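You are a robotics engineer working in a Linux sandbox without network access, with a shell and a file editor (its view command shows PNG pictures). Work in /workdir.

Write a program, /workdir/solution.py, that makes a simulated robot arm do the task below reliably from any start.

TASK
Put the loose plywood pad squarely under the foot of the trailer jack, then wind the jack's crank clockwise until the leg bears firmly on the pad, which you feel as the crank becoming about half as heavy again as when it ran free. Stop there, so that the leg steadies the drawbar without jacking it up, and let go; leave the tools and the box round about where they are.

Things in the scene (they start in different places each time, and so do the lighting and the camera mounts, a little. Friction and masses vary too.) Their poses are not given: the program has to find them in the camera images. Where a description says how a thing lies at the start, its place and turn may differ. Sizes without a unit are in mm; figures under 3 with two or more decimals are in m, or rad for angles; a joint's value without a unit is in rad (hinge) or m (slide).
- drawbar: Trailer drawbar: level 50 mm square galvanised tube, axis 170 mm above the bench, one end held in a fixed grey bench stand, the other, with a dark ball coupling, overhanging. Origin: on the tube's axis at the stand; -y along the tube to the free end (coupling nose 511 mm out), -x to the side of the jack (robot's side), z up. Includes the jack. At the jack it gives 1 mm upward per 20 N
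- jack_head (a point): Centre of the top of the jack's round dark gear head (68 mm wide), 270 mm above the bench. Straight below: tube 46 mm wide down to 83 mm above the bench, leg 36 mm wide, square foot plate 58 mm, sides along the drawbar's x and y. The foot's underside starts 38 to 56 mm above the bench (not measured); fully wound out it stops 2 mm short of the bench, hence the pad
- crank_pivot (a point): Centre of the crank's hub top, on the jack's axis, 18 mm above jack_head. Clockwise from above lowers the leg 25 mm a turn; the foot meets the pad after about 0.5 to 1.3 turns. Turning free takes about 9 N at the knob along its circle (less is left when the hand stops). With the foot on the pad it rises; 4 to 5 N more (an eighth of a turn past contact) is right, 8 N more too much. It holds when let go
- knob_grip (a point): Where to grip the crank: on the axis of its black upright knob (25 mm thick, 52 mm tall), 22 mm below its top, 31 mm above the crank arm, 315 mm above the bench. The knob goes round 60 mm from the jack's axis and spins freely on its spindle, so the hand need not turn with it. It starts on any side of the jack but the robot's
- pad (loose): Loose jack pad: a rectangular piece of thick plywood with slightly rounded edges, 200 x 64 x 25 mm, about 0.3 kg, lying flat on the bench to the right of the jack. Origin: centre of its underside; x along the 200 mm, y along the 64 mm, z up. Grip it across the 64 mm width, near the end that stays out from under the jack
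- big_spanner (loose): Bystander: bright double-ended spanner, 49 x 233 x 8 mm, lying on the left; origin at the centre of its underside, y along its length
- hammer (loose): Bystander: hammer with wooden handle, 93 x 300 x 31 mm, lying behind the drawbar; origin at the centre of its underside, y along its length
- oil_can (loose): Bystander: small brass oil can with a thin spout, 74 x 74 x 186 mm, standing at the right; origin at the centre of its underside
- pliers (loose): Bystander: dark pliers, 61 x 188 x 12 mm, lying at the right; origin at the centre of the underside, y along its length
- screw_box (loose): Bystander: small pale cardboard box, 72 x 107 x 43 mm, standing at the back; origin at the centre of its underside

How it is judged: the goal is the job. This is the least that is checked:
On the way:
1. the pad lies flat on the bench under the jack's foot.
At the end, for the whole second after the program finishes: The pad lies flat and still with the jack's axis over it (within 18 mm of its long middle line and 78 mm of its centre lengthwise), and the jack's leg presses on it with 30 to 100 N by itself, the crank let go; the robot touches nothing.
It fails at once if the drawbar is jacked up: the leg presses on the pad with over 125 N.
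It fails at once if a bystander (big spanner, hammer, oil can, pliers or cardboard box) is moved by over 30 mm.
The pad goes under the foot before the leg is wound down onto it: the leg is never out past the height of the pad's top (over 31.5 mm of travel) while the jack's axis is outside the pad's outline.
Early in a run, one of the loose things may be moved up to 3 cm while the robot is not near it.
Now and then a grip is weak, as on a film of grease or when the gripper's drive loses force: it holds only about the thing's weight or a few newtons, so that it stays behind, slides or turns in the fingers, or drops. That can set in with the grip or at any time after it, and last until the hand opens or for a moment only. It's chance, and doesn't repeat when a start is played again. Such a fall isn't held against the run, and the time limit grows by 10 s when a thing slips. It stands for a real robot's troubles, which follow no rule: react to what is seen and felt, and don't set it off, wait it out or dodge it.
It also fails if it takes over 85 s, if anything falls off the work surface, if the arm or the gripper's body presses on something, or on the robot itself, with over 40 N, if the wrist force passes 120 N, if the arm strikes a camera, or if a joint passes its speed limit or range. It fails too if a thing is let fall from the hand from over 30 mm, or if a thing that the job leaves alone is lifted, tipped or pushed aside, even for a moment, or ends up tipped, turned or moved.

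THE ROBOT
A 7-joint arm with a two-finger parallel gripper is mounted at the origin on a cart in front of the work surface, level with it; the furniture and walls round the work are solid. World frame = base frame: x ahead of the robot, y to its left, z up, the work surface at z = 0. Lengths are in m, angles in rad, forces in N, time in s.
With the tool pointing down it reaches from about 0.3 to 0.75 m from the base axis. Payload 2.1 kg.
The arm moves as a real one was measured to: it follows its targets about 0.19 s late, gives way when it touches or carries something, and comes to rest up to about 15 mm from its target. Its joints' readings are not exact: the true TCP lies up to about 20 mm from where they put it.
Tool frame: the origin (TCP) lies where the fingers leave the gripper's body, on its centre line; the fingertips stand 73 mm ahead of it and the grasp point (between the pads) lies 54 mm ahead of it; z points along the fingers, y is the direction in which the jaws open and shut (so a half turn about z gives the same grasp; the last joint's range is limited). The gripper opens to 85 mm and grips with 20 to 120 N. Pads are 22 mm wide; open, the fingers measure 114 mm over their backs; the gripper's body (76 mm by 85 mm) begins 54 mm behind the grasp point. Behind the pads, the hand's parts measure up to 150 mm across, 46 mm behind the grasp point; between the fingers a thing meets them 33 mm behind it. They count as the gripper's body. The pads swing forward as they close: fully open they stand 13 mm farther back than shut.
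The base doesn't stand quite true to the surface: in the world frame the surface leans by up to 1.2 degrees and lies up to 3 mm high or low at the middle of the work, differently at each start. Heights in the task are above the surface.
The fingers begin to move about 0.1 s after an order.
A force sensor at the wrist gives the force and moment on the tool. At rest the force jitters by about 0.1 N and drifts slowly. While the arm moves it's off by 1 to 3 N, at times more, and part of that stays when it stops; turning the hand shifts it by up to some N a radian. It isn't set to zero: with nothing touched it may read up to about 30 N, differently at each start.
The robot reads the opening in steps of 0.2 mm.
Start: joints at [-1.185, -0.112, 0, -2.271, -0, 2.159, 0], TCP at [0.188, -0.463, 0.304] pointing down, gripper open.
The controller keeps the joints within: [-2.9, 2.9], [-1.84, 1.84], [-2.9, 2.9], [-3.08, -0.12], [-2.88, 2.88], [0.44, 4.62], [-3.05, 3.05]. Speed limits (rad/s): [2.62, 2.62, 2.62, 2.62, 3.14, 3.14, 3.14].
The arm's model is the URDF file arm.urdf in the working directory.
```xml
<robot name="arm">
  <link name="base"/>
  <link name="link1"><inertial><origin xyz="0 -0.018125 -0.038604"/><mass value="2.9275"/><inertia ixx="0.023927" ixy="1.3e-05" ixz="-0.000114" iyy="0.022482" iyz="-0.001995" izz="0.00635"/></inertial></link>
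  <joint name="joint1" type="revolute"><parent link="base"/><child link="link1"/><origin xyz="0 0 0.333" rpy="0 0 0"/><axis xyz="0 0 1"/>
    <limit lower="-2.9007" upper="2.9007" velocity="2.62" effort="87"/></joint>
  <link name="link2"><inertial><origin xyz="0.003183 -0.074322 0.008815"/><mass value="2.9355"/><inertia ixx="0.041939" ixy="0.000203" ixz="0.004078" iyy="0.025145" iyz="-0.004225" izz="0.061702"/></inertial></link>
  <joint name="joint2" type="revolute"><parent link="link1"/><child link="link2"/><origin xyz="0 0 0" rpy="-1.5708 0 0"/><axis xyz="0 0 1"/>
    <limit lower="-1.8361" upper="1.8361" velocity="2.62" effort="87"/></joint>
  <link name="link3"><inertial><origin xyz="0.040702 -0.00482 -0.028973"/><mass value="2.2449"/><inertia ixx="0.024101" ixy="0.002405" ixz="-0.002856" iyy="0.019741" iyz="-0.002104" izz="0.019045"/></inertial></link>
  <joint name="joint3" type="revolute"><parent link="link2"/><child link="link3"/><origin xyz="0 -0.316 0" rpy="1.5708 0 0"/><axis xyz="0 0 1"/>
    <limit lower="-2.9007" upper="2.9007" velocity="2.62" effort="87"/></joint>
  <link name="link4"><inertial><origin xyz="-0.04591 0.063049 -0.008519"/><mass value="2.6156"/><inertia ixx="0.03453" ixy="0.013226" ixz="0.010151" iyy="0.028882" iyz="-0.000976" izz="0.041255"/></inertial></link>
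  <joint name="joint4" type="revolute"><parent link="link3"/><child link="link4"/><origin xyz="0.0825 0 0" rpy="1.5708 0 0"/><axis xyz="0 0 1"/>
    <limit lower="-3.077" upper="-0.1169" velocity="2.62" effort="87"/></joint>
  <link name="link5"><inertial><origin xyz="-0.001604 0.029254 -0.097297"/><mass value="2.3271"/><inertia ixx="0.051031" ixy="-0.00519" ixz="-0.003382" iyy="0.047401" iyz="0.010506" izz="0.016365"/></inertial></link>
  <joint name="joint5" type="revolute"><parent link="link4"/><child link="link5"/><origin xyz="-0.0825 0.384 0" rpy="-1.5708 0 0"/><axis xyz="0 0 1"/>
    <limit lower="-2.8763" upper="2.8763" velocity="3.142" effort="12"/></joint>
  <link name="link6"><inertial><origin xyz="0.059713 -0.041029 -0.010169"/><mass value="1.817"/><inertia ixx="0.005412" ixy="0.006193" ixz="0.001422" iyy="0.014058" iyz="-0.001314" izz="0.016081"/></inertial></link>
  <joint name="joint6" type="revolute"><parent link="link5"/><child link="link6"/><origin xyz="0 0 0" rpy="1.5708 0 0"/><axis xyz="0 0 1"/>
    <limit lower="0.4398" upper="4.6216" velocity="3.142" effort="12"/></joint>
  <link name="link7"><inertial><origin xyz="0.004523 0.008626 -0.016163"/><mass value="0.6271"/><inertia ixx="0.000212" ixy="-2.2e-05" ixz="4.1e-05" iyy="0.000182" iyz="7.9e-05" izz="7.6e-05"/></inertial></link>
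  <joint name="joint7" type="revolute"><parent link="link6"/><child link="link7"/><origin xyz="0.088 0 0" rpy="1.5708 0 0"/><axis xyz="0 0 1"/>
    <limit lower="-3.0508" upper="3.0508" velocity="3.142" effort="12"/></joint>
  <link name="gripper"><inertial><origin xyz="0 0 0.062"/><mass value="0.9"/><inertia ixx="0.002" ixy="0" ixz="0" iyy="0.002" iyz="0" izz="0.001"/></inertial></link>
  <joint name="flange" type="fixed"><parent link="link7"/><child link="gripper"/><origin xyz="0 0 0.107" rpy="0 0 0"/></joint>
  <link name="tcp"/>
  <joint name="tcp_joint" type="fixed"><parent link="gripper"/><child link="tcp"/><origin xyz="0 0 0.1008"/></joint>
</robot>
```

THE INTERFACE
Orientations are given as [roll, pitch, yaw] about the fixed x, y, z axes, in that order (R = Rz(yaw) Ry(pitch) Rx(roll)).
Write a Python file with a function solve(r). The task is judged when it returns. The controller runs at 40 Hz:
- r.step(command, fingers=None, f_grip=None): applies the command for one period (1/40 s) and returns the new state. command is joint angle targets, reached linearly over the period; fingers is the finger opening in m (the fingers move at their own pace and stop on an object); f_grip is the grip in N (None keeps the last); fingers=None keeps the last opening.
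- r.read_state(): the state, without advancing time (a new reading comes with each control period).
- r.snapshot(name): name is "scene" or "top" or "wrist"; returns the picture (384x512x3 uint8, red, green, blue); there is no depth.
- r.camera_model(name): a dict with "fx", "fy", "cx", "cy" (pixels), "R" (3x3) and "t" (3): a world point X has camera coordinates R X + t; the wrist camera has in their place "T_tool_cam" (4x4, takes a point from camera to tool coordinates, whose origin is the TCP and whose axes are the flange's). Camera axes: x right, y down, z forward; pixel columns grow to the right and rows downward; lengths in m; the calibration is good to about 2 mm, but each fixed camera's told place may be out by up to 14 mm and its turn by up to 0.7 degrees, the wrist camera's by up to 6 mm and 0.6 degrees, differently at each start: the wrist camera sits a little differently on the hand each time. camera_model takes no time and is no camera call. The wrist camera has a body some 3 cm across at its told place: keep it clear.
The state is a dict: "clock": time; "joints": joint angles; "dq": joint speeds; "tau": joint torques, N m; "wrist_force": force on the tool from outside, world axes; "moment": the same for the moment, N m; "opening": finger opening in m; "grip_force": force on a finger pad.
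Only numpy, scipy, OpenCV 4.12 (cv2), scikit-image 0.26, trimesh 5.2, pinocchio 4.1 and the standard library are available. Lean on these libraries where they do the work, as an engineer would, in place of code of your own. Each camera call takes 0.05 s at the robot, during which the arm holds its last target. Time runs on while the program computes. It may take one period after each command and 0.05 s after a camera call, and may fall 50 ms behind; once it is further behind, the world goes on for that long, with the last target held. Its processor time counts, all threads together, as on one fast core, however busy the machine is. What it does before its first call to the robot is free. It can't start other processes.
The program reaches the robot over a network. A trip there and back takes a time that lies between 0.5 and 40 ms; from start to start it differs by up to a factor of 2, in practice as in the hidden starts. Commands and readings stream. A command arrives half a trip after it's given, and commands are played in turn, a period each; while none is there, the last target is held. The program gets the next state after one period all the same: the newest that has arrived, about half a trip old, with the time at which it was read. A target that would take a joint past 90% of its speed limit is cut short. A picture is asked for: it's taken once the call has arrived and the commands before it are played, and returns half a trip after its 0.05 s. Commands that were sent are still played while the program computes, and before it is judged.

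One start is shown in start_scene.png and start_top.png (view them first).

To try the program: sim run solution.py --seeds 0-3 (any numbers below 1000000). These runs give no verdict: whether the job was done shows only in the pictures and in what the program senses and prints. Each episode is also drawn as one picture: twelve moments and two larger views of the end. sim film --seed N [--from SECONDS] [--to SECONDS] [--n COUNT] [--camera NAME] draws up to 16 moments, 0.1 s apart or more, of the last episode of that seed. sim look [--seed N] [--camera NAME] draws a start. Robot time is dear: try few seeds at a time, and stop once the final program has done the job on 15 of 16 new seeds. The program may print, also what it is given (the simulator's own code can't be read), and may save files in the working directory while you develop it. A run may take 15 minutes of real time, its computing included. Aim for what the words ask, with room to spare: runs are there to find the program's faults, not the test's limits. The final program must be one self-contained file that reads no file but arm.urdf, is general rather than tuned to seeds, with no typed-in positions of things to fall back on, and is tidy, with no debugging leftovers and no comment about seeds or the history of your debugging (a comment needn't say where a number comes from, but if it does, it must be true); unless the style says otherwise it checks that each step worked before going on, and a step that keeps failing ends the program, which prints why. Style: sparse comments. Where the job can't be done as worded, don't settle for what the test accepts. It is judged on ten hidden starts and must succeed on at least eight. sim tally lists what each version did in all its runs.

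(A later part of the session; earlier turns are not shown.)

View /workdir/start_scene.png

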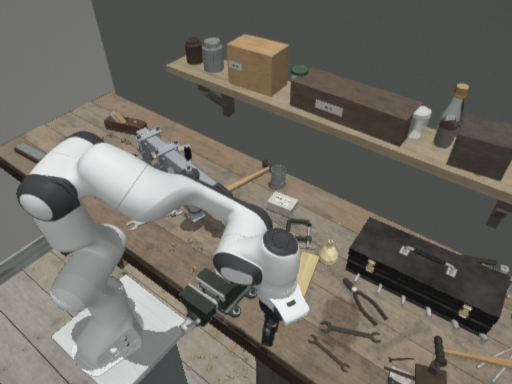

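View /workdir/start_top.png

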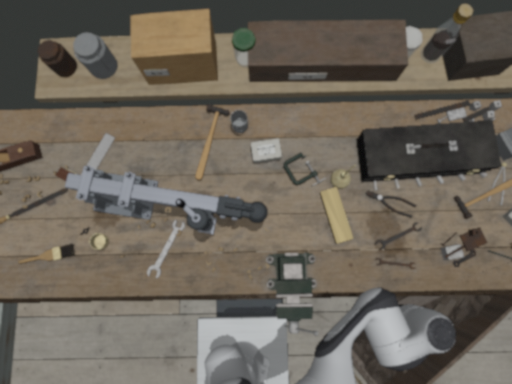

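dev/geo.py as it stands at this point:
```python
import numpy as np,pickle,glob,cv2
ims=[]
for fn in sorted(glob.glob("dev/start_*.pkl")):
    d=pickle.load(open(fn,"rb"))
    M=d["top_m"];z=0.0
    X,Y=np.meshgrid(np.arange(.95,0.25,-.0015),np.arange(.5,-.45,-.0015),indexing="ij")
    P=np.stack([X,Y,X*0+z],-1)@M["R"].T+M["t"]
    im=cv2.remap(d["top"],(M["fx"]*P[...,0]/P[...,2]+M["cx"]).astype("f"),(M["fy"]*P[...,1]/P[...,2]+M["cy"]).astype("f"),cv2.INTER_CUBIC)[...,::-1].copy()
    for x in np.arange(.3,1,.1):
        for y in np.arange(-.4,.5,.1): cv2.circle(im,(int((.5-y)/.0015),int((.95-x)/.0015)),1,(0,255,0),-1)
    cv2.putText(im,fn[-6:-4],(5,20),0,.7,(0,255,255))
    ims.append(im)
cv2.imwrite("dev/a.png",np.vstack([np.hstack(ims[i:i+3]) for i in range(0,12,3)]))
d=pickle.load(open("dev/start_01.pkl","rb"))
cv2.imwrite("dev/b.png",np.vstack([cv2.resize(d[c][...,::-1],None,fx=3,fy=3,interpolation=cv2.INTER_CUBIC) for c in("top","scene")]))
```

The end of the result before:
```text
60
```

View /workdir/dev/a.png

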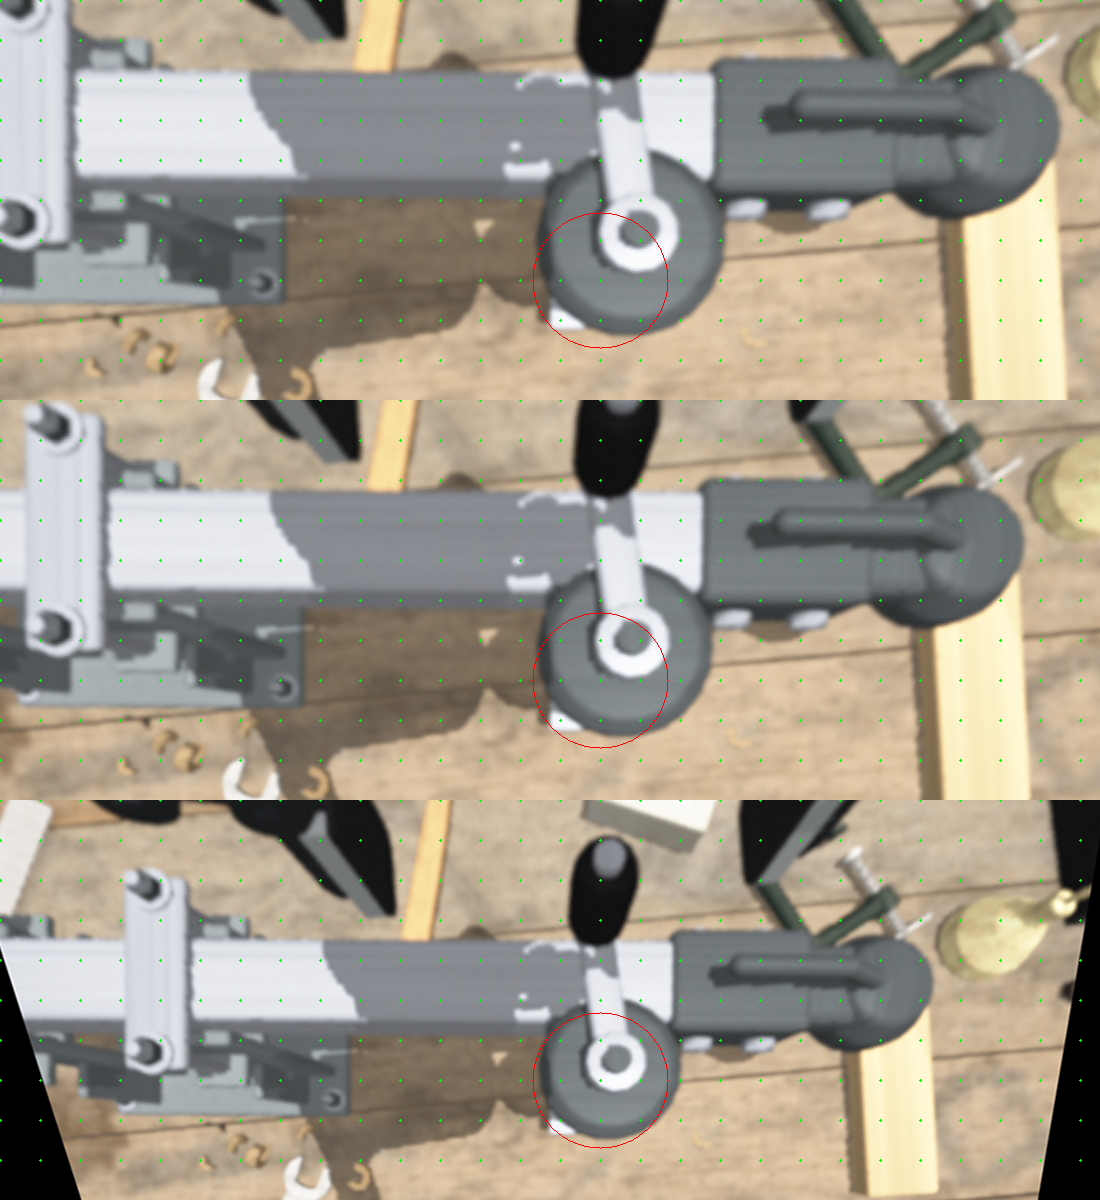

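```bash
cd /workdir; cat > solution.py <<'E'
"""Put the plywood pad under the trailer jack's foot, then wind the leg down onto it.

Positions are kept in the frame that the joint readings give. A planar pose is (x, y, yaw) and a
hand pose is (x, y, z, yaw) of the TCP, with the tool pointing down and its camera towards the robot.
"""
from collections import deque

import cv2
import numpy as np
import pinocchio as pin
from scipy.interpolate import CubicSpline
from scipy.optimize import least_squares

DT = 0.025
MODEL = pin.buildModelFromUrdf("arm.urdf")
TCP = MODEL.getFrameId("tcp")

OPEN = 0.085
TIP_OPEN, TIP_ON_PAD, GRASP_POINT = 0.060, 0.067, 0.054  # ahead of the TCP

PAD_HALF = np.array([0.100, 0.032])
PAD_THICK = 0.025
GRIP_TO_CENTRE = 0.072
CENTRE_TO_JACK = 0.058  # the whole foot is on the pad, yet little pad sticks out behind it
CARRY_LIFT, SLIDE_LIFT = 0.022, 0.004

FOOT_HALF, FOOT_Z = 0.029, 0.050
HEAD_RADIUS, HEAD_RIM_Z = 0.034, 0.260
CRANK_RADIUS, KNOB_RADIUS, KNOB_Z = 0.060, 0.0125, 0.315
BAR_BEHIND, BAR_TOP_Z = 0.064, 0.195  # the drawbar's outline is given from the jack's axis
COUPLING_START, BALL_ALONG, BALL_RADIUS = -0.046, -0.180, 0.037
CAN_RADIUS = 0.037

CRANK_SPEED = np.radians(40)
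LOAD_RISE = 4.4


class Failed(Exception):
    pass


def turn(points, angle):
    c, s = np.cos(angle), np.sin(angle)
    x, y = np.moveaxis(np.asarray(points, float), -1, 0)
    return np.stack([c * x - s * y, s * x + c * y], -1)


def to_world(pose, points):
    return pose[:2] + turn(points, pose[2])


def to_local(pose, points):
    return turn(points - pose[:2], -pose[2])


def ahead(pose, distance):
    return np.r_[to_world(pose, [distance, 0]), pose[2]]


def at_height(points, z):
    return np.concatenate([points, np.broadcast_to(z, points.shape[:-1])[..., None]], -1)


def hand_at(pose, z):
    return np.array([pose[0], pose[1], z, pose[2]])


def box_gap(points, centre, half):
    d = np.abs(points - centre) - half
    return np.linalg.norm(np.maximum(d, 0), axis=-1) + np.minimum(d.max(-1), 0)


def disc_gap(points, centre, radius):
    return np.linalg.norm(points - centre, axis=-1) - radius


def ramp(x, low, high):
    return np.clip((x - low) / (high - low), 0, 1).astype(np.float32)


# Vision

class View:
    """A picture with its camera pose and colour maps that shadows hardly change."""

    def __init__(self, image, model, camera_pose, visible=None):
        self.focal = np.array([model["fx"], model["fy"]])
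        self.centre = np.array([model["cx"], model["cy"]])
        self.pose = camera_pose
        self.visible = np.ones(image.shape[:2], np.float32) if visible is None else visible
        red, green, blue = cv2.split(cv2.GaussianBlur(image.astype(np.float32), (0, 0), 0.7))
        total = red + green + blue + 30
        warmth, tint = (red - blue) / total, (2 * green - red - blue) / total
        wood = warmth > 0.07
        tint -= np.median(tint[wood])
        self.light = green / np.median(green[wood])
        self.steel = 1 - ramp(warmth, -0.01, 0.08)
        self.yellow = ramp(tint, 0.005, 0.03) * ramp(warmth, 0, 0.025)
        self.green = ramp(tint, 0.02, 0.06) * (green > red) * ((green - blue) / total > 0.02) * (self.light < 0.7)
        self.black = 1 - ramp(self.light, 0.15, 0.35)

    def project(self, points):
        local = (points - self.pose[:3, 3]) @ self.pose[:3, :3]
        return self.centre + self.focal * local[..., :2] / local[..., 2:]

    def unproject(self, pixels, z):
        rays = at_height((pixels - self.centre) / self.focal, 1.0) @ self.pose[:3, :3].T
        return self.pose[:2, 3] + rays[..., :2] * (z - self.pose[2, 3]) / rays[..., 2:]

    @staticmethod
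    def sample(colour_map, pixels):
        return cv2.remap(colour_map, pixels.astype(np.float32), None, cv2.INTER_LINEAR)

    def search(self, layers, z, centre, reach, size, step, yaws=(0.0,)):
        """Best planar pose and score (1 is perfect) of a template lying at height z.

        Each layer is a map running from 0 to 1 and a function giving where it is high and where low.
        """
        def grid(half):
            nx, ny = np.ceil(np.broadcast_to(half, 2) / step)
            return np.stack(np.mgrid[-nx:nx + 1, -ny:ny + 1], -1) * step

        shifts, cells = grid(reach), grid(size)
        half = (np.add(shifts.shape[:2], cells.shape[:2]) - 2.5) / 2 * step
        pixels = self.project(at_height(centre + grid(half), z))
        flats = [self.sample((colour_map - 0.5) * self.visible, pixels) for colour_map, _ in layers]
        best = None, -np.inf
        for yaw in yaws:
            scores = 0
            for flat, (_, template) in zip(flats, layers):
                high, low = template(turn(cells, -yaw))
                kernel = (high / high.sum() - low / low.sum()).astype(np.float32)
                scores = scores + cv2.matchTemplate(flat, kernel, cv2.TM_CCORR) / len(layers)
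            if scores.max() > best[1]:
                best = np.r_[centre + shifts.reshape(-1, 2)[scores.argmax()], yaw], scores.max()
        return best

    def fit(self, colour_map, outline, guess, spread, reaches, contrast, usable=None):
        """Fit an outline to the edges where the map drops outwards; also give the share that fits.

        outline(parameters) gives 3D points on the edge and the outward directions there.
        """
        usable = self.visible if usable is None else usable * self.visible
        x = guess = np.asarray(guess, float)
        for reach in reaches:
            points, outward = outline(x)
            pixels = self.project(points)
            along = self.project(points + 1e-3 * np.cross([0, 0, 1], outward)) - pixels
            normals = turn(along, np.pi / 2) / np.linalg.norm(along, axis=1, keepdims=True)
            normals *= np.sign(np.sum(normals * (self.project(points + 1e-3 * outward) - pixels), 1))[:, None]
            offsets = np.arange(-reach - 1, reach + 1.1, 0.25)
            probes = pixels[:, None] + offsets[:, None] * normals[:, None]
            profile = self.sample(colour_map, probes)
            drop, offsets = profile[:, :-8] - profile[:, 8:], offsets[4:-4]
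            peak = drop.max(1, keepdims=True)
            weight = np.maximum(drop - 0.7 * peak, 0) * (np.abs(offsets - offsets[drop.argmax(1), None]) < 2)
            found = pixels + (weight @ offsets / (weight.sum(1) + 1e-9))[:, None] * normals
            keep = (peak[:, 0] > contrast) & (self.sample(usable, probes).min(1) > 0.5)

            def residuals(p):
                misses = np.sum((self.project(outline(p)[0]) - found) * normals, 1)
                return np.r_[misses[keep], 0.5 * (p - guess) / spread]

            x = least_squares(residuals, x, loss="cauchy", f_scale=0.3 + reach / 6, x_scale=spread, max_nfev=12).x
        return x, np.sum(np.abs(residuals(x)[:keep.sum()]) < 1) / len(keep)


def segments(*lines):
    """Points along (start, end, outward, count) lines, and the outward direction at each."""
    return (np.vstack([np.linspace(a, b, n) for a, b, _, n in lines]),
            np.vstack([np.tile(out, (n, 1)) for _, _, out, n in lines]).astype(float))


def finger_mask(view, tool):
    """The part of a wrist picture that the open hand leaves free."""
    corners = np.array([[-0.008, 0.041, TIP_OPEN], [-0.008, -0.041, TIP_OPEN]])
    (left, top), (right, _) = view.project(corners @ tool[:3, :3].T + tool[:3, 3]).astype(int)
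    mask = np.zeros_like(view.light)
    mask[:top - 5] = 1
    mask[:top + 68, left + 4:right - 4] = 1
    return mask


def mount_error(view):
    """How far the fingertips appear from their true place, in a view posed in the tool frame."""
    y, z = OPEN / 2, TIP_OPEN
    points, outward = segments(*[line for s in (-1, 1) for line in (
        ([-0.005, s * y, z], [0.005, s * y, z], [0, -s, 0], 10),
        ([-0.008, s * (y + 0.001), z], [-0.008, s * (y + 0.005), z], [-1, 0, 0], 6))])

    def tips(p):
        inside = box_gap(np.abs(p - [0.006, 0]), [0, y + 0.003], [0.014, 0.003]) < 0
        around = box_gap(np.abs(p), [0, y], [0.016, 0.008]) < 0
        return inside, around & ((p[..., 0] < -0.008) | (np.abs(p[..., 1]) < y))

    (dx, dy, _), _ = view.search([(view.steel, tips)], z, np.zeros(2), 0.01, 0.055, 0.001)
    return view.fit(view.steel, lambda p: (points + p, outward), [dx, dy, 0], [0.01, 0.01, 0.003], (5, 3), 0.15)


def find_drawbar(view):
    """Rough pose of the jack's axis, anywhere within the arm's reach."""
    def steel(p):
        gap = np.minimum(box_gap(p, [BAR_BEHIND, 0], [0.025, 0.16]),
                         disc_gap(p, [BAR_BEHIND, BALL_ALONG], BALL_RADIUS))
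        jack = disc_gap(p, [0, 0], 0.02)
        return (gap < 0) | (jack < 0), (gap > 0) & (gap < 0.02) & (jack > 0.04) & (p[..., 1] < 0.12)

    def light(p):
        return (box_gap(p, [BAR_BEHIND, COUPLING_START + 0.06], [0.022, 0.06]) < 0,
                box_gap(p, [BAR_BEHIND, COUPLING_START - 0.06], [0.022, 0.06]) < 0)

    layers = [(view.steel, steel), (ramp(view.light, 0.6, 1.3), light)]
    pose, _ = view.search(layers, BAR_TOP_Z, np.array([0.55, 0]), [0.2, 0.35], 0.26, 0.008, np.arange(-0.5, 0.51, 0.05))
    pose, score = view.search(layers, BAR_TOP_Z, pose[:2], 0.015, 0.26, 0.003, pose[2] + np.arange(-0.05, 0.051, 0.0125))
    return pose if score > 0.45 else None


def find_pad(view, z, centre, reach, yaws, step):
    """Rough pose of the pad's centre; steel in front of it counts neither for nor against."""
    def template(p):
        gap = box_gap(p, 0, PAD_HALF)
        return gap < 0, (gap > 0) & (gap < 0.015)

    yellow = np.maximum(view.yellow, 0.5 * (view.steel > 0.8)).astype(np.float32)
    pose, score = view.search([(yellow, template)], z, centre, reach, 0.12, step, yaws)
    return pose if score > 0.3 else None


def fit_pad(view, grip, z, spread, reaches):
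    """Refine the planar pose of the place to grip, and the height of the pad's top there."""
    near, far, side = GRIP_TO_CENTRE - PAD_HALF[0], GRIP_TO_CENTRE + PAD_HALF[0], PAD_HALF[1] - 0.001
    points, outward = segments(
        ([near + 0.001, -0.025], [near + 0.001, 0.025], [-1, 0], 16),
        ([far - 0.001, -0.025], [far - 0.001, 0.025], [1, 0], 10),
        ([near + 0.006, side], [far - 0.006, side], [0, 1], 40),
        ([near + 0.006, -side], [far - 0.006, -side], [0, -1], 40))

    def outline(p):
        return at_height(to_world(p, points), p[3] + p[4] * points[:, 0]), at_height(turn(outward, p[2]), 0.0)

    no_steel = cv2.erode((view.steel < 0.85).astype(np.float32), np.ones((3, 3)))
    p, share = view.fit(view.light + 0.15 * view.yellow, outline, [*grip, z, 0], [*spread, 0.015], reaches, 0.04, no_steel)
    return p[:3], p[3], share


def fit_head(view, jack):
    """Centre of the gear head, and the bench's height as the head's apparent size gives it."""
    def template(p):
        gap = disc_gap(p, 0, HEAD_RADIUS)
        front = p[..., 0] < 0.012
        return (gap < 0) & front, (gap > 0) & (gap < 0.012) & front

    angles = np.radians(np.linspace(70, 290, 60))
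    outward = turn([1, 0], angles + jack[2])
    pose, _ = view.search([(view.steel, template)], HEAD_RIM_Z, jack[:2], 0.055, 0.05, 0.002, [jack[2]])
    p, share = view.fit(view.steel, lambda p: (at_height(p[:2] + HEAD_RADIUS * outward, p[2]), at_height(outward, 0.0)),
                        [*pose[:2], HEAD_RIM_Z], [0.01, 0.01, 0.01], (7, 3), 0.2)
    return p[:2], p[2] - HEAD_RIM_Z, share


def fit_bar_yaw(view, jack, bench):
    points, outward = segments(([BAR_BEHIND + 0.025, -0.035], [BAR_BEHIND + 0.025, 0.17], [1, 0], 50))

    def outline(p):
        return (at_height(to_world(np.r_[jack[:2], p[0]], points + [p[1], 0]), bench + BAR_TOP_Z),
                at_height(turn(outward, p[0]), 0.0))

    p, share = view.fit(view.steel, outline, [jack[2], 0], [0.02, 0.005], (7, 3), 0.2)
    return p[0] if share > 0.3 else jack[2]


def find_knob(view, axis, bench):
    """Direction of the knob from the jack's axis."""
    angles = np.radians(np.arange(360))
    body = np.array([[0.008 * np.cos(a), 0.008 * np.sin(a), z] for a in np.arange(8) * np.pi / 4
                     for z in (-0.02, -0.01, 0, 0.01)])
    centres = at_height(axis + turn([CRANK_RADIUS, 0], angles), bench + KNOB_Z)
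    scores = view.sample(view.black * view.visible, view.project(centres[:, None] + body)).mean(1)
    if scores.max() < 0.4:
        return None
    near = np.cos(angles - angles[scores.argmax()]) > 0.9
    return np.angle(np.sum(np.maximum(scores - scores.max() / 2, 0) * near * np.exp(1j * angles)))


def fit_foot(view, jack, bench):
    """Planar pose of the foot plate, seen from the front."""
    h = FOOT_HALF
    points, outward = segments(([-h, -0.024], [-h, 0.024], [-1, 0], 20),
                               ([0.005 - h, h], [0.015, h], [0, 1], 14), ([0.005 - h, -h], [0.015, -h], [0, -1], 14))
    heights = np.where(outward[:, 0] < 0, -0.003, 0.003)

    def template(p):
        gap = box_gap(p, 0, h)
        front = p[..., 0] < 0.01
        return (gap < 0) & front, (gap > 0) & (gap < 0.01) & front

    def outline(p):
        return at_height(to_world(p, points), p[3] + heights), at_height(turn(outward, p[2]), 0.0)

    pose, _ = view.search([(view.steel, template)], bench + FOOT_Z, jack[:2], 0.025, 0.045, 0.0015, [jack[2]])
    p, share = view.fit(view.steel, outline, [*pose, bench + FOOT_Z], [0.01, 0.01, 0.003, 0.003], (4, 2), 0.12)
    return p[:3], share


def find_fixtures(view):
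    """Discs (x, y, radius) along the outlines of the dark green vice and clamp."""
    mask = cv2.morphologyEx((view.green > 0.5).astype(np.uint8), cv2.MORPH_CLOSE, np.ones((3, 3)))
    contours = cv2.findContours(mask, cv2.RETR_EXTERNAL, cv2.CHAIN_APPROX_NONE)[0]
    pixels = np.vstack([np.empty((0, 2))] + [c[::3, 0] for c in contours if cv2.contourArea(c) > 25])
    return at_height(view.unproject(pixels, 0.04), 0.005)


def find_can(view, pad):
    """The oil can as a disc (x, y, radius), if it stands near the pad."""
    def template(p):
        gap = disc_gap(p, 0, CAN_RADIUS - 0.002)
        return gap < 0, (gap > 0) & (gap < 0.012)

    corners = to_world(pad, (PAD_HALF + 0.006) * [[1, 1], [1, -1], [-1, -1], [-1, 1]])
    yellow = cv2.fillConvexPoly(view.yellow.copy(), view.project(at_height(corners, PAD_THICK)).round().astype(np.int32), 0)
    pose, score = view.search([(yellow, template)], 0.02, ahead(pad, 0.1)[:2], 0.16, 0.05, 0.003)
    return np.array([[*pose[:2], CAN_RADIUS]]) if score > 0.45 else np.empty((0, 3))


# Route

def drawbar_discs(jack, knob_angle):
    bar = [[BAR_BEHIND, y, 0.034] for y in np.arange(0.1, BALL_ALONG, -0.02)]
    discs = np.array(bar + [[BAR_BEHIND, BALL_ALONG, BALL_RADIUS], [0, 0, HEAD_RADIUS]])
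    knob = [*(jack[:2] + turn([CRANK_RADIUS, 0], knob_angle)), KNOB_RADIUS]
    return np.vstack([at_height(to_world(jack, discs[:, :2]), discs[:, 2]), knob])


def seen_from(poses, discs):
    poses = np.atleast_2d(poses)
    return turn(discs[:, :2] - poses[:, None, :2], -poses[:, 2:])


def wrist_gap(poses, discs):
    """Clearance of the finger links, the wrist and the boss on its front right."""
    p = seen_from(poses, discs)
    boss = box_gap(turn(p, np.pi / 4), [0.045, 0], [0.045, 0.033])
    return (np.minimum.reduce([boss, disc_gap(p, 0, 0.05), box_gap(p, 0, [0.02, 0.075])]) - discs[:, 2]).min(1)


def pad_gap(poses, discs):
    """Clearance of the held pad and the fingers."""
    p = seen_from(poses, discs)
    gaps = np.minimum(box_gap(p, [GRIP_TO_CENTRE, 0], PAD_HALF), box_gap(p, 0, [0.014, 0.06]))
    return (gaps - discs[:, 2]).min(1, initial=1.0)


def plan_route(start, goal, low_groups, high):
    """Planar hand poses from start to goal, bent away from low clutter and from the drawbar."""
    count, scale = 18, np.array([1, 1, 0.15])
    line = np.linspace(start, goal, count)

    def route(x):
        return np.vstack([start, x.reshape(-1, 3) / scale, goal])

    def residuals(x):
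        poses = route(x)
        gaps = np.array([wrist_gap(poses, high)] + [pad_gap(poses, low) for low in low_groups])
        crowding = np.maximum(0.035 - gaps, 0) ** 2 / 0.02
        return np.r_[crowding.ravel(), 0.6 * np.diff(poses * scale, axis=0).ravel(), 2 * np.diff(poses * scale, 2, axis=0).ravel()]

    return route(least_squares(residuals, (line[1:-1] * scale).ravel(), x_scale=0.01, ftol=0.01, max_nfev=15).x)


# Arm

class Arm:
    """Streams hand poses, making up for the arm's lag, friction and softness."""

    LEAD = np.array([0.13, 0.17, 0.13, 0.17, 0.11, 0.09, 0.13])
    STICTION = np.array([0.007, 0.009, 0.007, 0.012, 0.012, 0.016, 0.016])

    def __init__(self, robot):
        self.robot, self.data = robot, MODEL.createData()
        self.state = robot.read_state()
        self.targets = deque([self.state["joints"].copy()] * 4, maxlen=4)
        self.forces = deque([self.state["wrist_force"]], maxlen=8)
        self.trim = np.zeros(7)
        self.target = self.pose()
        self.fingers, self.grip = OPEN, 80
        self.mount = robot.camera_model("wrist")["T_tool_cam"].copy()

    def tool(self, joints=None):
        pin.framesForwardKinematics(MODEL, self.data, self.state["joints"] if joints is None else joints)
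        return self.data.oMf[TCP].homogeneous

    def pose(self):
        """The measured hand pose, placed by where the fingers are."""
        tool = self.tool()
        position = tool[:3, 3] + GRASP_POINT * (tool[:3, 2] + [0, 0, 1])
        return np.r_[position, np.arctan2(tool[1, 0], tool[0, 0])]

    def force(self, count=8):
        return np.mean(list(self.forces)[-count:], 0)

    def joints_for(self, pose):
        rotation, q = pin.rpy.rpyToMatrix(np.pi, 0, pose[3]), self.targets[-1].copy()
        for _ in range(3):
            tool = self.tool(q)
            error = np.r_[pose[:3] - tool[:3, 3], pin.log3(rotation @ tool[:3, :3].T), -q[2]]
            jacobian = np.vstack([pin.computeFrameJacobian(MODEL, self.data, q, TCP, pin.LOCAL_WORLD_ALIGNED), np.eye(7)[2]])
            q += np.linalg.solve(jacobian.T @ jacobian + 1e-4 * np.eye(7), jacobian.T @ error)
        if np.any(q < MODEL.lowerPositionLimit + 0.03) or np.any(q > MODEL.upperPositionLimit - 0.03):
            raise Failed(f"the hand pose {pose.round(3)} is out of reach")
        return q

    def step(self, pose=None):
        self.target = self.target if pose is None else np.array(pose)
        q = self.joints_for(self.target)
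        rate = (q - self.targets[-1]) / DT
        error = self.targets[1] - self.state["joints"]
        self.targets.append(q)
        self.trim = np.clip(self.trim + 3.0 * DT * np.clip(error, -0.02, 0.02), -0.12, 0.12)
        command = q + self.LEAD * rate + self.STICTION * np.tanh(rate / 0.02) + 1.2 * error + self.trim
        command = np.clip(command, MODEL.lowerPositionLimit + 0.02, MODEL.upperPositionLimit - 0.02)
        self.state = self.robot.step(command, self.fingers, self.grip)
        self.forces.append(self.state["wrist_force"])

    def hold(self, seconds):
        for _ in range(round(seconds / DT)):
            self.step()

    def settle(self, tolerance=0.003, timeout=1.2):
        for i in range(round(timeout / DT)):
            self.step()
            still = np.abs(self.state["dq"]).max() < 0.02
            if i > 3 and still and np.linalg.norm(self.pose()[:3] - self.target[:3]) < tolerance:
                break

    def move(self, *waypoints, speed=0.2, stop=None):
        """Move smoothly through the waypoints; False if stop() ended the move early."""
        poses = np.array([self.target, *waypoints])
        lengths = np.linalg.norm(np.diff(poses, axis=0) * [1, 1, 1, 0.25], axis=1) + 1e-6
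        path = CubicSpline(np.r_[0, np.cumsum(lengths)] / lengths.sum(), poses, bc_type="natural")
        count = int(max(lengths.sum() / speed, 2.2 * np.sqrt(lengths.sum()), 0.2) / DT)
        for u in np.arange(1, count + 1) / count:
            self.step(path(u - np.sin(2 * np.pi * u) / (2 * np.pi)))
            if stop and stop():
                self.give_way()
                return False
        return True

    def give_way(self):
        self.target = self.pose()
        self.targets.extend([self.joints_for(self.target)] * 4)
        self.trim *= 0.3

    def bump_guard(self, limit):
        rest = self.force()
        return lambda: np.linalg.norm(self.force(2) - rest) > limit

    def touch_down(self, depth, press):
        """Sink until the bench pushes back; False if it is not met within depth."""
        rest = self.force()[2]
        for _ in range(int(depth / 0.018 / DT)):
            self.step(self.target - [0, 0, 0.018 * DT, 0])
            if self.force(2)[2] - rest > press:
                self.move(np.r_[self.target[:2], self.pose()[2], self.target[3]])
                return True
        return False

    def set_fingers(self, opening):
        self.fingers = opening
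        seen = deque(maxlen=5)
        for i in range(60):
            self.step()
            seen.append(self.state["opening"])
            if i > 9 and np.ptp(seen) < 0.0005:
                break
        return seen[-1]

    def top_view(self):
        model = self.robot.camera_model("top")
        pose = pin.SE3(model["R"], model["t"]).inverse().homogeneous
        return View(self.robot.snapshot("top"), model, pose)

    def wrist_view(self):
        image, tool = self.robot.snapshot("wrist"), self.tool()
        view = View(image, self.robot.camera_model("wrist"), tool @ self.mount)
        view.visible = finger_mask(view, tool)
        return view

    def calibrate_mount(self):
        """Shift the wrist camera so that the open fingertips appear where they are."""
        error, share = mount_error(View(self.robot.snapshot("wrist"), self.robot.camera_model("wrist"), self.mount))
        good = share > 0.65 and np.abs(error).max() < 0.011
        if good:
            self.mount[:3, 3] -= error
        print("mount", error.round(4), share)
        return good


# The job

class Job:
    def __init__(self, robot):
        self.arm = Arm(robot)
        self.bench = 0.0
        self.turned = 0.0
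        self.drags = []

    def report(self, text):
        print(f"{self.arm.state['clock']:5.1f} s  {text}")

    def run(self):
        self.survey()
        self.place_pad()
        self.wind_down()

    def survey(self):
        arm = self.arm
        view = arm.top_view()
        self.jack = rough = find_drawbar(view)
        if rough is None:
            raise Failed("the drawbar is not seen from above")
        arm.move(hand_at(ahead(rough, -0.13), 0.45), self.over_jack(), speed=0.3)
        self.look_at_crank()
        arm.move(hand_at(ahead(self.jack, -0.14), 0.43), self.before_foot(), speed=0.25)
        arm.settle()
        if not arm.calibrate_mount():
            self.report("fingertips not made out; using the told camera mount")
        self.look_at_foot(arm.wrist_view())
        self.top_offset = np.r_[self.jack[:2] - rough[:2], 0]
        self.fixtures = find_fixtures(view) + self.top_offset
        self.report(f"jack at {self.jack.round(4)}, top offset {self.top_offset.round(4)}")

    def over_jack(self):
        return hand_at(np.r_[self.jack[:2] - [self.arm.mount[0, 3], 0], 0], 0.45)

    def before_foot(self):
        return hand_at(ahead(self.jack, -0.135), 0.275)

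    def look_at_crank(self):
        arm = self.arm
        for _ in range(3):
            arm.settle()
            view = arm.wrist_view()
            axis, bench, share = fit_head(view, self.jack)
            angle = find_knob(view, axis, bench)
            self.report(f"head {axis.round(4)} {bench:.4f} {share:.2f} knob {angle}")
            if np.linalg.norm(axis - self.jack[:2]) < 0.06:
                self.jack = np.r_[axis, self.jack[2]]
            if share > 0.5 and angle is not None and np.linalg.norm(axis - view.pose[:2, 3]) < 0.035:
                self.jack[2] = fit_bar_yaw(view, self.jack, bench)
                self.knob_angle, self.crank_bench = angle, bench
                return
            arm.move(self.over_jack())
        raise Failed("the jack's head and knob are not made out")

    def look_at_foot(self, view):
        for attempt in range(3):
            foot, share = fit_foot(view, self.jack, self.bench)
            self.report(f"foot {foot.round(4)} {share:.2f}")
            if share > 0.55:
                self.jack = foot
                return view
            self.arm.move(self.before_foot() + [0, 0, 0.025 * (attempt + 1), 0])
            self.arm.settle()
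            view = self.arm.wrist_view()
        raise Failed("the jack's foot is not made out")

    def drawbar(self):
        return drawbar_discs(self.jack, self.knob_angle)

    def above(self, grip, z):
        """A hand pose over the place to grip, drawn back as far as the wrist needs to pass the drawbar."""
        return hand_at(ahead(grip, -np.clip(0.04 - wrist_gap(grip, self.drawbar())[0], 0, 0.035)), z)

    def spot_pad(self):
        """Roughly find the place to grip in the top camera."""
        pad = find_pad(self.arm.top_view(), PAD_THICK, np.array([0.5, -0.1]), [0.25, 0.5], np.arange(-1.5, 1.55, 0.1), 0.006)
        if pad is None:
            raise Failed("the pad is not seen from above")
        return ahead(pad + self.top_offset, -GRIP_TO_CENTRE)

    def see_pad(self, view, grip):
        """The place to grip and the height of the pad's top, or None."""
        z = self.bench + PAD_THICK
        pad = find_pad(view, z, ahead(grip, GRIP_TO_CENTRE)[:2], 0.06, grip[2] + np.arange(-0.4, 0.41, 0.04), 0.003)
        if pad is None:
            return None
        grip, z, share = fit_pad(view, ahead(pad, -GRIP_TO_CENTRE), z, [0.01, 0.01, 0.05, 0.01], (6, 3))
        self.report(f"pad {grip.round(4)} {z:.4f} {share:.2f}")
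        return (grip, z) if share > 0.35 else None

    def place_pad(self):
        arm, grip, released = self.arm, self.spot_pad(), None
        for _ in range(6):
            goal = ahead(self.jack, -CENTRE_TO_JACK - GRIP_TO_CENTRE)
            at_jack = np.linalg.norm(grip[:2] - goal[:2]) < 0.03
            arm.move(self.before_foot() if at_jack else self.above(grip, 0.33), speed=0.25)
            arm.settle()
            view = arm.wrist_view()
            if at_jack:
                view = self.look_at_foot(view)
            seen = self.see_pad(view, grip)
            if seen is None:
                self.report("the pad is not where expected")
                arm.move(np.r_[arm.target[:2], 0.45, arm.target[3]])
                arm.move(hand_at(np.r_[turn([0.4, 0], -1.1), 0], 0.45), speed=0.3)
                grip, released = self.spot_pad(), None
                arm.move(self.above(grip, 0.45), speed=0.3)
                continue
            grip, top = seen
            along, across = to_local(ahead(grip, GRIP_TO_CENTRE), self.jack[:2])
            skew = grip[2] - self.jack[2]
            if at_jack:
                self.report(f"foot is {along * 1e3:.0f} mm along and {across * 1e3:.1f} mm across the pad, skew {np.degrees(skew):.1f} deg")
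                if 0.04 < along < 0.068 and abs(across) < 0.003 and abs(skew) < 0.06:
                    return
            held = self.grip_pad(grip, top)
            if held is not None:
                grip = self.carry_pad(*held, grip)
            self.leave_pad()
        raise Failed("the pad could not be put under the foot")

    def grip_pad(self, grip, top):
        arm = self.arm
        if not arm.move(self.above(grip, top + TIP_OPEN + 0.035), speed=0.18, stop=arm.bump_guard(15)):
            self.report("bumped on the way down")
            return None
        arm.settle()
        close, z, share = fit_pad(arm.wrist_view(), grip, top, [0.01, 0.01, 0.02, 0.004], (16, 6, 3))
        self.report(f"close pad {close.round(4)} {z:.4f} {share:.2f}")
        if share > 0.2:
            grip, top = close, z
        self.bench = top - PAD_THICK
        if not arm.move(hand_at(grip, self.bench + TIP_ON_PAD + 0.007), speed=0.06, stop=arm.bump_guard(8)):
            self.report("the fingers met something beside the pad")
            return None
        arm.settle(0.0015)
        arm.grip = 80
        width = arm.set_fingers(0.04)
        if abs(width - 2 * PAD_HALF[1]) > 0.004:
            self.report(f"the fingers closed to {width * 1e3:.0f} mm, not on the pad")
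            return None
        return grip, width

    def carry_pad(self, grip, width, grip_from_above):
        """Carry the pad low over the bench and slide it under the foot; give where it was left."""
        arm, z = self.arm, self.arm.target[2]
        goal = ahead(self.jack, -CENTRE_TO_JACK - GRIP_TO_CENTRE)
        if np.linalg.norm(grip[:2] - goal[:2]) < 0.03:
            goal = goal + grip - grip_from_above
        can = find_can(arm.top_view(), ahead(grip, GRIP_TO_CENTRE) - self.top_offset) + self.top_offset
        fixtures = self.fixtures[disc_gap(self.fixtures[:, :2], (grip + goal)[:2] / 2, 0.35) < 0]
        route = plan_route(grip, goal, [fixtures, can], self.drawbar()[:-1])
        clear = pad_gap(route, np.array([[*self.jack[:2], FOOT_HALF * np.sqrt(2)]])) > 0.015
        split = max(clear.argmin() - 1, 0)
        self.report(f"route split {split} can {can.round(3)} gaps {wrist_gap(route, self.drawbar()[:-1]).min():.3f} {pad_gap(route, fixtures).min():.3f} {pad_gap(route, can).min():.3f} width {width}")
        bumped = arm.bump_guard(14)

        def trouble():
            return abs(arm.state["opening"] - width) > 0.002 or bumped()

        def follow(poses, height, speed):
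            return (arm.move(np.r_[arm.target[:2], height, arm.target[3]], stop=trouble)
                    and arm.move(*[hand_at(p, height) for p in poses], speed=speed, stop=trouble))

        ok = True
        if split > 0:
            ok = follow(route[1:split + 1], z + CARRY_LIFT, 0.11)
            arm.settle()
            ok = ok and not trouble() and arm.touch_down(0.045, 6)
            self.report(f"touch at {arm.target[2] - z:.4f}")
            z = arm.target[2]
        ok = ok and follow(route[split + 1:], z + SLIDE_LIFT, 0.06)
        if ok:
            arm.settle(0.001)
        else:
            self.report("the pad slipped or caught")
        if arm.state["opening"] > 0.055:
            arm.touch_down(0.03, 5)
            self.report(f"touch at {arm.target[2] - z:.4f}")
        return arm.pose()[[0, 1, 3]]

    def leave_pad(self):
        arm = self.arm
        arm.set_fingers(OPEN)
        arm.move(self.above(arm.target[[0, 1, 3]], max(arm.target[2], self.bench + 0.12)))

    def wind_down(self):
        arm = self.arm
        for _ in range(4):
            arm.move(np.r_[arm.target[:2], 0.45, arm.target[3]], speed=0.25)
            arm.move(self.over_jack(), speed=0.25)
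            self.look_at_crank()
            knob = np.r_[self.jack[:2] + turn([CRANK_RADIUS, 0], self.knob_angle), 0]
            z = self.crank_bench + KNOB_Z + GRASP_POINT + 0.003
            arm.move(hand_at(knob, z + 0.06))
            done = False
            if arm.move(hand_at(knob, z), speed=0.08, stop=arm.bump_guard(10)):
                arm.settle(0.0015)
                arm.hold(0.25)
                rest = arm.force()
                arm.grip = 60
                width = arm.set_fingers(0)
                self.report(f"knob width {width} force {(arm.force() - rest).round(1)}")
                if abs(width - 2 * KNOB_RADIUS) < 0.004:
                    done = self.crank(rest, width)
            arm.set_fingers(OPEN)
            if done:
                arm.move(arm.target + [0, 0, 0.07, 0])
                arm.settle()
                return
        raise Failed("the knob could not be held")

    def crank(self, rest, width):
        """Turn the held knob clockwise until it is heavy enough; False if the grip fails."""
        arm = self.arm
        centre, z = self.jack[:2].copy(), arm.target[2]
        aim = angle = self.knob_angle
        speed = 0.0
        while True:
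            speed = min(speed + 2 * CRANK_SPEED * DT, CRANK_SPEED)
            aim -= speed * DT
            arm.step(np.r_[centre + turn([CRANK_RADIUS, 0], aim), z, 0])
            x, y = turn(arm.pose()[:2] - centre, -angle)
            angle += np.arctan2(y, x)
            self.turned -= np.arctan2(y, x)
            force = arm.force(1) - rest
            radial, drag = turn(force[:2], -angle)
            centre += turn([0.0008 * DT * radial, 0], angle)
            z += 0.0005 * DT * force[2]
            self.drags.append((self.turned, drag))
            turned, drags = np.array(self.drags).T
            if abs(arm.state["opening"] - width) > 0.003:
                self.report("the knob slipped")
                arm.give_way()
                return False
            if self.turned > np.radians(175):
                free = np.median(drags[(turned > 0.4) & (turned < max(self.turned - 1.2, 2.9))])
                if drags[-10:].mean() > free + LOAD_RISE - 0.8:
                    break
            if self.turned > 1.5 * 2 * np.pi or drags[-10:].mean() > 20:
                raise Failed("no load felt")
        self.report(f"stopped after {self.turned / 2 / np.pi:.2f} turns: free {free:.1f} N, now {drags[-6:].mean():.1f} N")
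        arm.give_way()
        arm.hold(0.3)
        return True


def solve(r):
    cv2.setNumThreads(1)
    job = Job(r)
    try:
        job.run()
        job.report("done")
    except Failed as reason:
        job.report(f"giving up: {reason}")
E
cat > dev/t_top.py <<'E'
import sys;sys.path.insert(0,".")
from solution import *
import pickle,glob,time
cv2.setNumThreads(1)
ds=[pickle.load(open(f,"rb")) for f in sorted(glob.glob("dev/start_*.pkl"))]
items=[(str(i),d["top"],d["top_m"]) for i,d in enumerate(ds)]
from scipy.spatial.transform import Rotation as Ro
M0=dict(ds[0]["top_m"]);M0["R"]=Ro.from_matrix([d["top_m"]["R"] for d in ds]).mean().as_matrix();C=np.mean([-d["top_m"]["R"].T@d["top_m"]["t"] for d in ds],0);M0["t"]=-M0["R"]@C
items+=[(f[-7:-4],cv2.imread(f)[...,::-1].copy(),M0) for f in sorted(glob.glob("dev/tops/*.png"))]
ims=[];res=[]
for n,im,M in items:
    t0=time.process_time();v=View(im,M,pin.SE3(M["R"],M["t"]).inverse().homogeneous)
    j=find_drawbar(v);t1=time.process_time()
    p=find_pad(v,.025,np.array([.5,-.1]),[.25,.5],np.arange(-1.5,1.55,.1),.006);t2=time.process_time()
    fx=find_fixtures(v);can=find_can(v,p)
    vice=fx[(fx[:,0]<.48)&(fx[:,0]>.2)&(abs(fx[:,1]+.17)<.2)];r=vice[vice[:,0]>vice[:,0].max()-.05]
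    off=np.array([.374-vice[:,0].max(),-.172-(r[:,1].max()+r[:,1].min())/2,0])
    j,p,fx,can=j+off,p+off,fx+off,can+off
    g=ahead(p,-GRIP_TO_CENTRE);goal=ahead(j,-.13);hi=drawbar_discs(j,0)[:-1]
    fx=fx[disc_gap(fx[:,:2],(g+goal)[:2]/2,.35)<0];t3=time.process_time()
    R=plan_route(g,goal,[fx,can],hi);t4=time.process_time()
    res.append(np.r_[j,p])
    print(n,j.round(3),p.round(3),can.round(2)[:,:2],"pick %.3f %.3f route %.3f %.3f %.3f"%(wrist_gap(g,hi)[0],pad_gap(g,fx)[0],wrist_gap(R,hi).min(),pad_gap(R,fx).min(),pad_gap(R,can).min()),"t %.2f %.2f %.2f"%(t1-t0,t2-t1,t4-t3))
    o=cv2.resize(im[...,::-1],None,fx=2,fy=2,interpolation=cv2.INTER_CUBIC)
    pr=lambda P,z:((v.project(at_height(P-off[:2],z))+.25)*2).astype("i4")
    for q in R[::2].tolist()+[R[-1]]: cv2.polylines(o,[pr(to_world(ahead(np.array(q),.072),PAD_HALF*[[1,1],[1,-1],[-1,-1],[-1,1]]),.025)],True,(255,0,0),1)
    for q in pr(fx[:,:2],.04):cv2.circle(o,q,1,(0,0,255),-1)
    for q in pr(can[:,:2],.02):cv2.circle(o,q,20,(0,0,255),1)
    cv2.circle(o,pr(j[None,:2],.27)[0],21,(0,255,0),1);cv2.circle(o,pr(to_world(j,[[.064,-.18]]),.17)[0],22,(0,255,0),1)
    o=o[260:580,360:740].copy();cv2.putText(o,n,(3,14),0,.5,(0,255,255));ims.append(o)
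res=np.array(res);print(res.min(0).round(3),res.max(0).round(3))
for k in range(3):cv2.imwrite(f"dev/{'abc'[k]}.png",np.vstack([np.hstack(ims[24*k+i:24*k+i+6]) for i in range(0,24,6)]))
E
OMP_NUM_THREADS=1 python dev/t_top.py
```

View /workdir/dev/a.png

```text
0 [0.588 0.021 0.025] [ 0.509 -0.319  0.3  ] [[ 0.68 -0.36]] pick 0.193 0.077 route 0.025 0.036 0.035 t 0.10 0.01 0.02
1 [0.603 0.088 0.15 ] [ 0.51  -0.188  0.   ] [[ 0.62 -0.35]] pick 0.187 0.020 route 0.025 0.020 0.094 t 0.10 0.01 0.06
2 [0.571 0.015 0.075] [ 0.509 -0.225  0.1  ] [[ 0.68 -0.34]] pick 0.122 0.034 route 0.025 0.031 0.082 t 0.10 0.01 0.03
3 [0.552 0.097 0.062] [ 0.498 -0.317  0.1  ] [[ 0.68 -0.37]] pick 0.216 0.057 route 0.025 0.030 0.053 t 0.10 0.01 0.07
4 [ 0.513  0.115 -0.05 ] [ 0.507 -0.168  0.3  ] [] pick 0.091 0.029 route 0.025 0.026 1.000 t 0.10 0.01 0.07
5 [ 0.557  0.075 -0.125] [ 0.504 -0.295 -0.6  ] [[ 0.67 -0.35]] pick 0.095 0.053 route 0.025 0.024 0.030 t 0.10 0.01 0.06
6 [ 0.64  0.16 -0.  ] [ 0.624 -0.177  0.3  ] [] pick 0.145 0.140 route 0.025 0.138 1.000 t 0.10 0.01 0.01
7 [ 0.548  0.117 -0.05 ] [ 0.527 -0.291 -0.2  ] [[ 0.66 -0.35]] pick 0.143 0.067 route 0.025 0.025 0.003 t 0.10 0.01 0.06
8 [0.577 0.096 0.075] [ 0.541 -0.317 -0.6  ] [[ 0.75 -0.33]] pick 0.149 0.073 route 0.025 0.024 0.070 t 0.09 0.01 0.10
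9 [0.575 0.046 0.2  ] [ 0.523 -0.216  0.   ] [[ 0.68 -0.37]] pick 0.156 0.019 route 0.025 0.019 0.094 t 0.10 0.01 0.05
10 [ 0.522  0.034 -0.113] [ 0.505 -0.234  0.   ] [[ 0.64 -0.35]] pick 0.069 0.026 route 0.024 0.025 0.057 t 0.10 0.01 0.06
11 [ 0.512  0.076 -0.05 ] [ 0.496 -0.27   0.3  ] [[ 0.62 -0.36]] pick 0.141 0.030 route 0.023 0.023 0.056 t 0.09 0.01 0.09
Traceback (most recent call last):
  File "/workdir/dev/t_top.py", line 16, in <module>
    vice=fx[(fx[:,0]<.48)&(fx[:,0]>.2)&(abs(fx[:,1]+.17)<.2)];r=vice[vice[:,0]>vice[:,0].max()-.05]
                                                                               ~~~~~~~~~~~~~^^
ValueError: zero-size array to reduction operation maximum which has no identity
```

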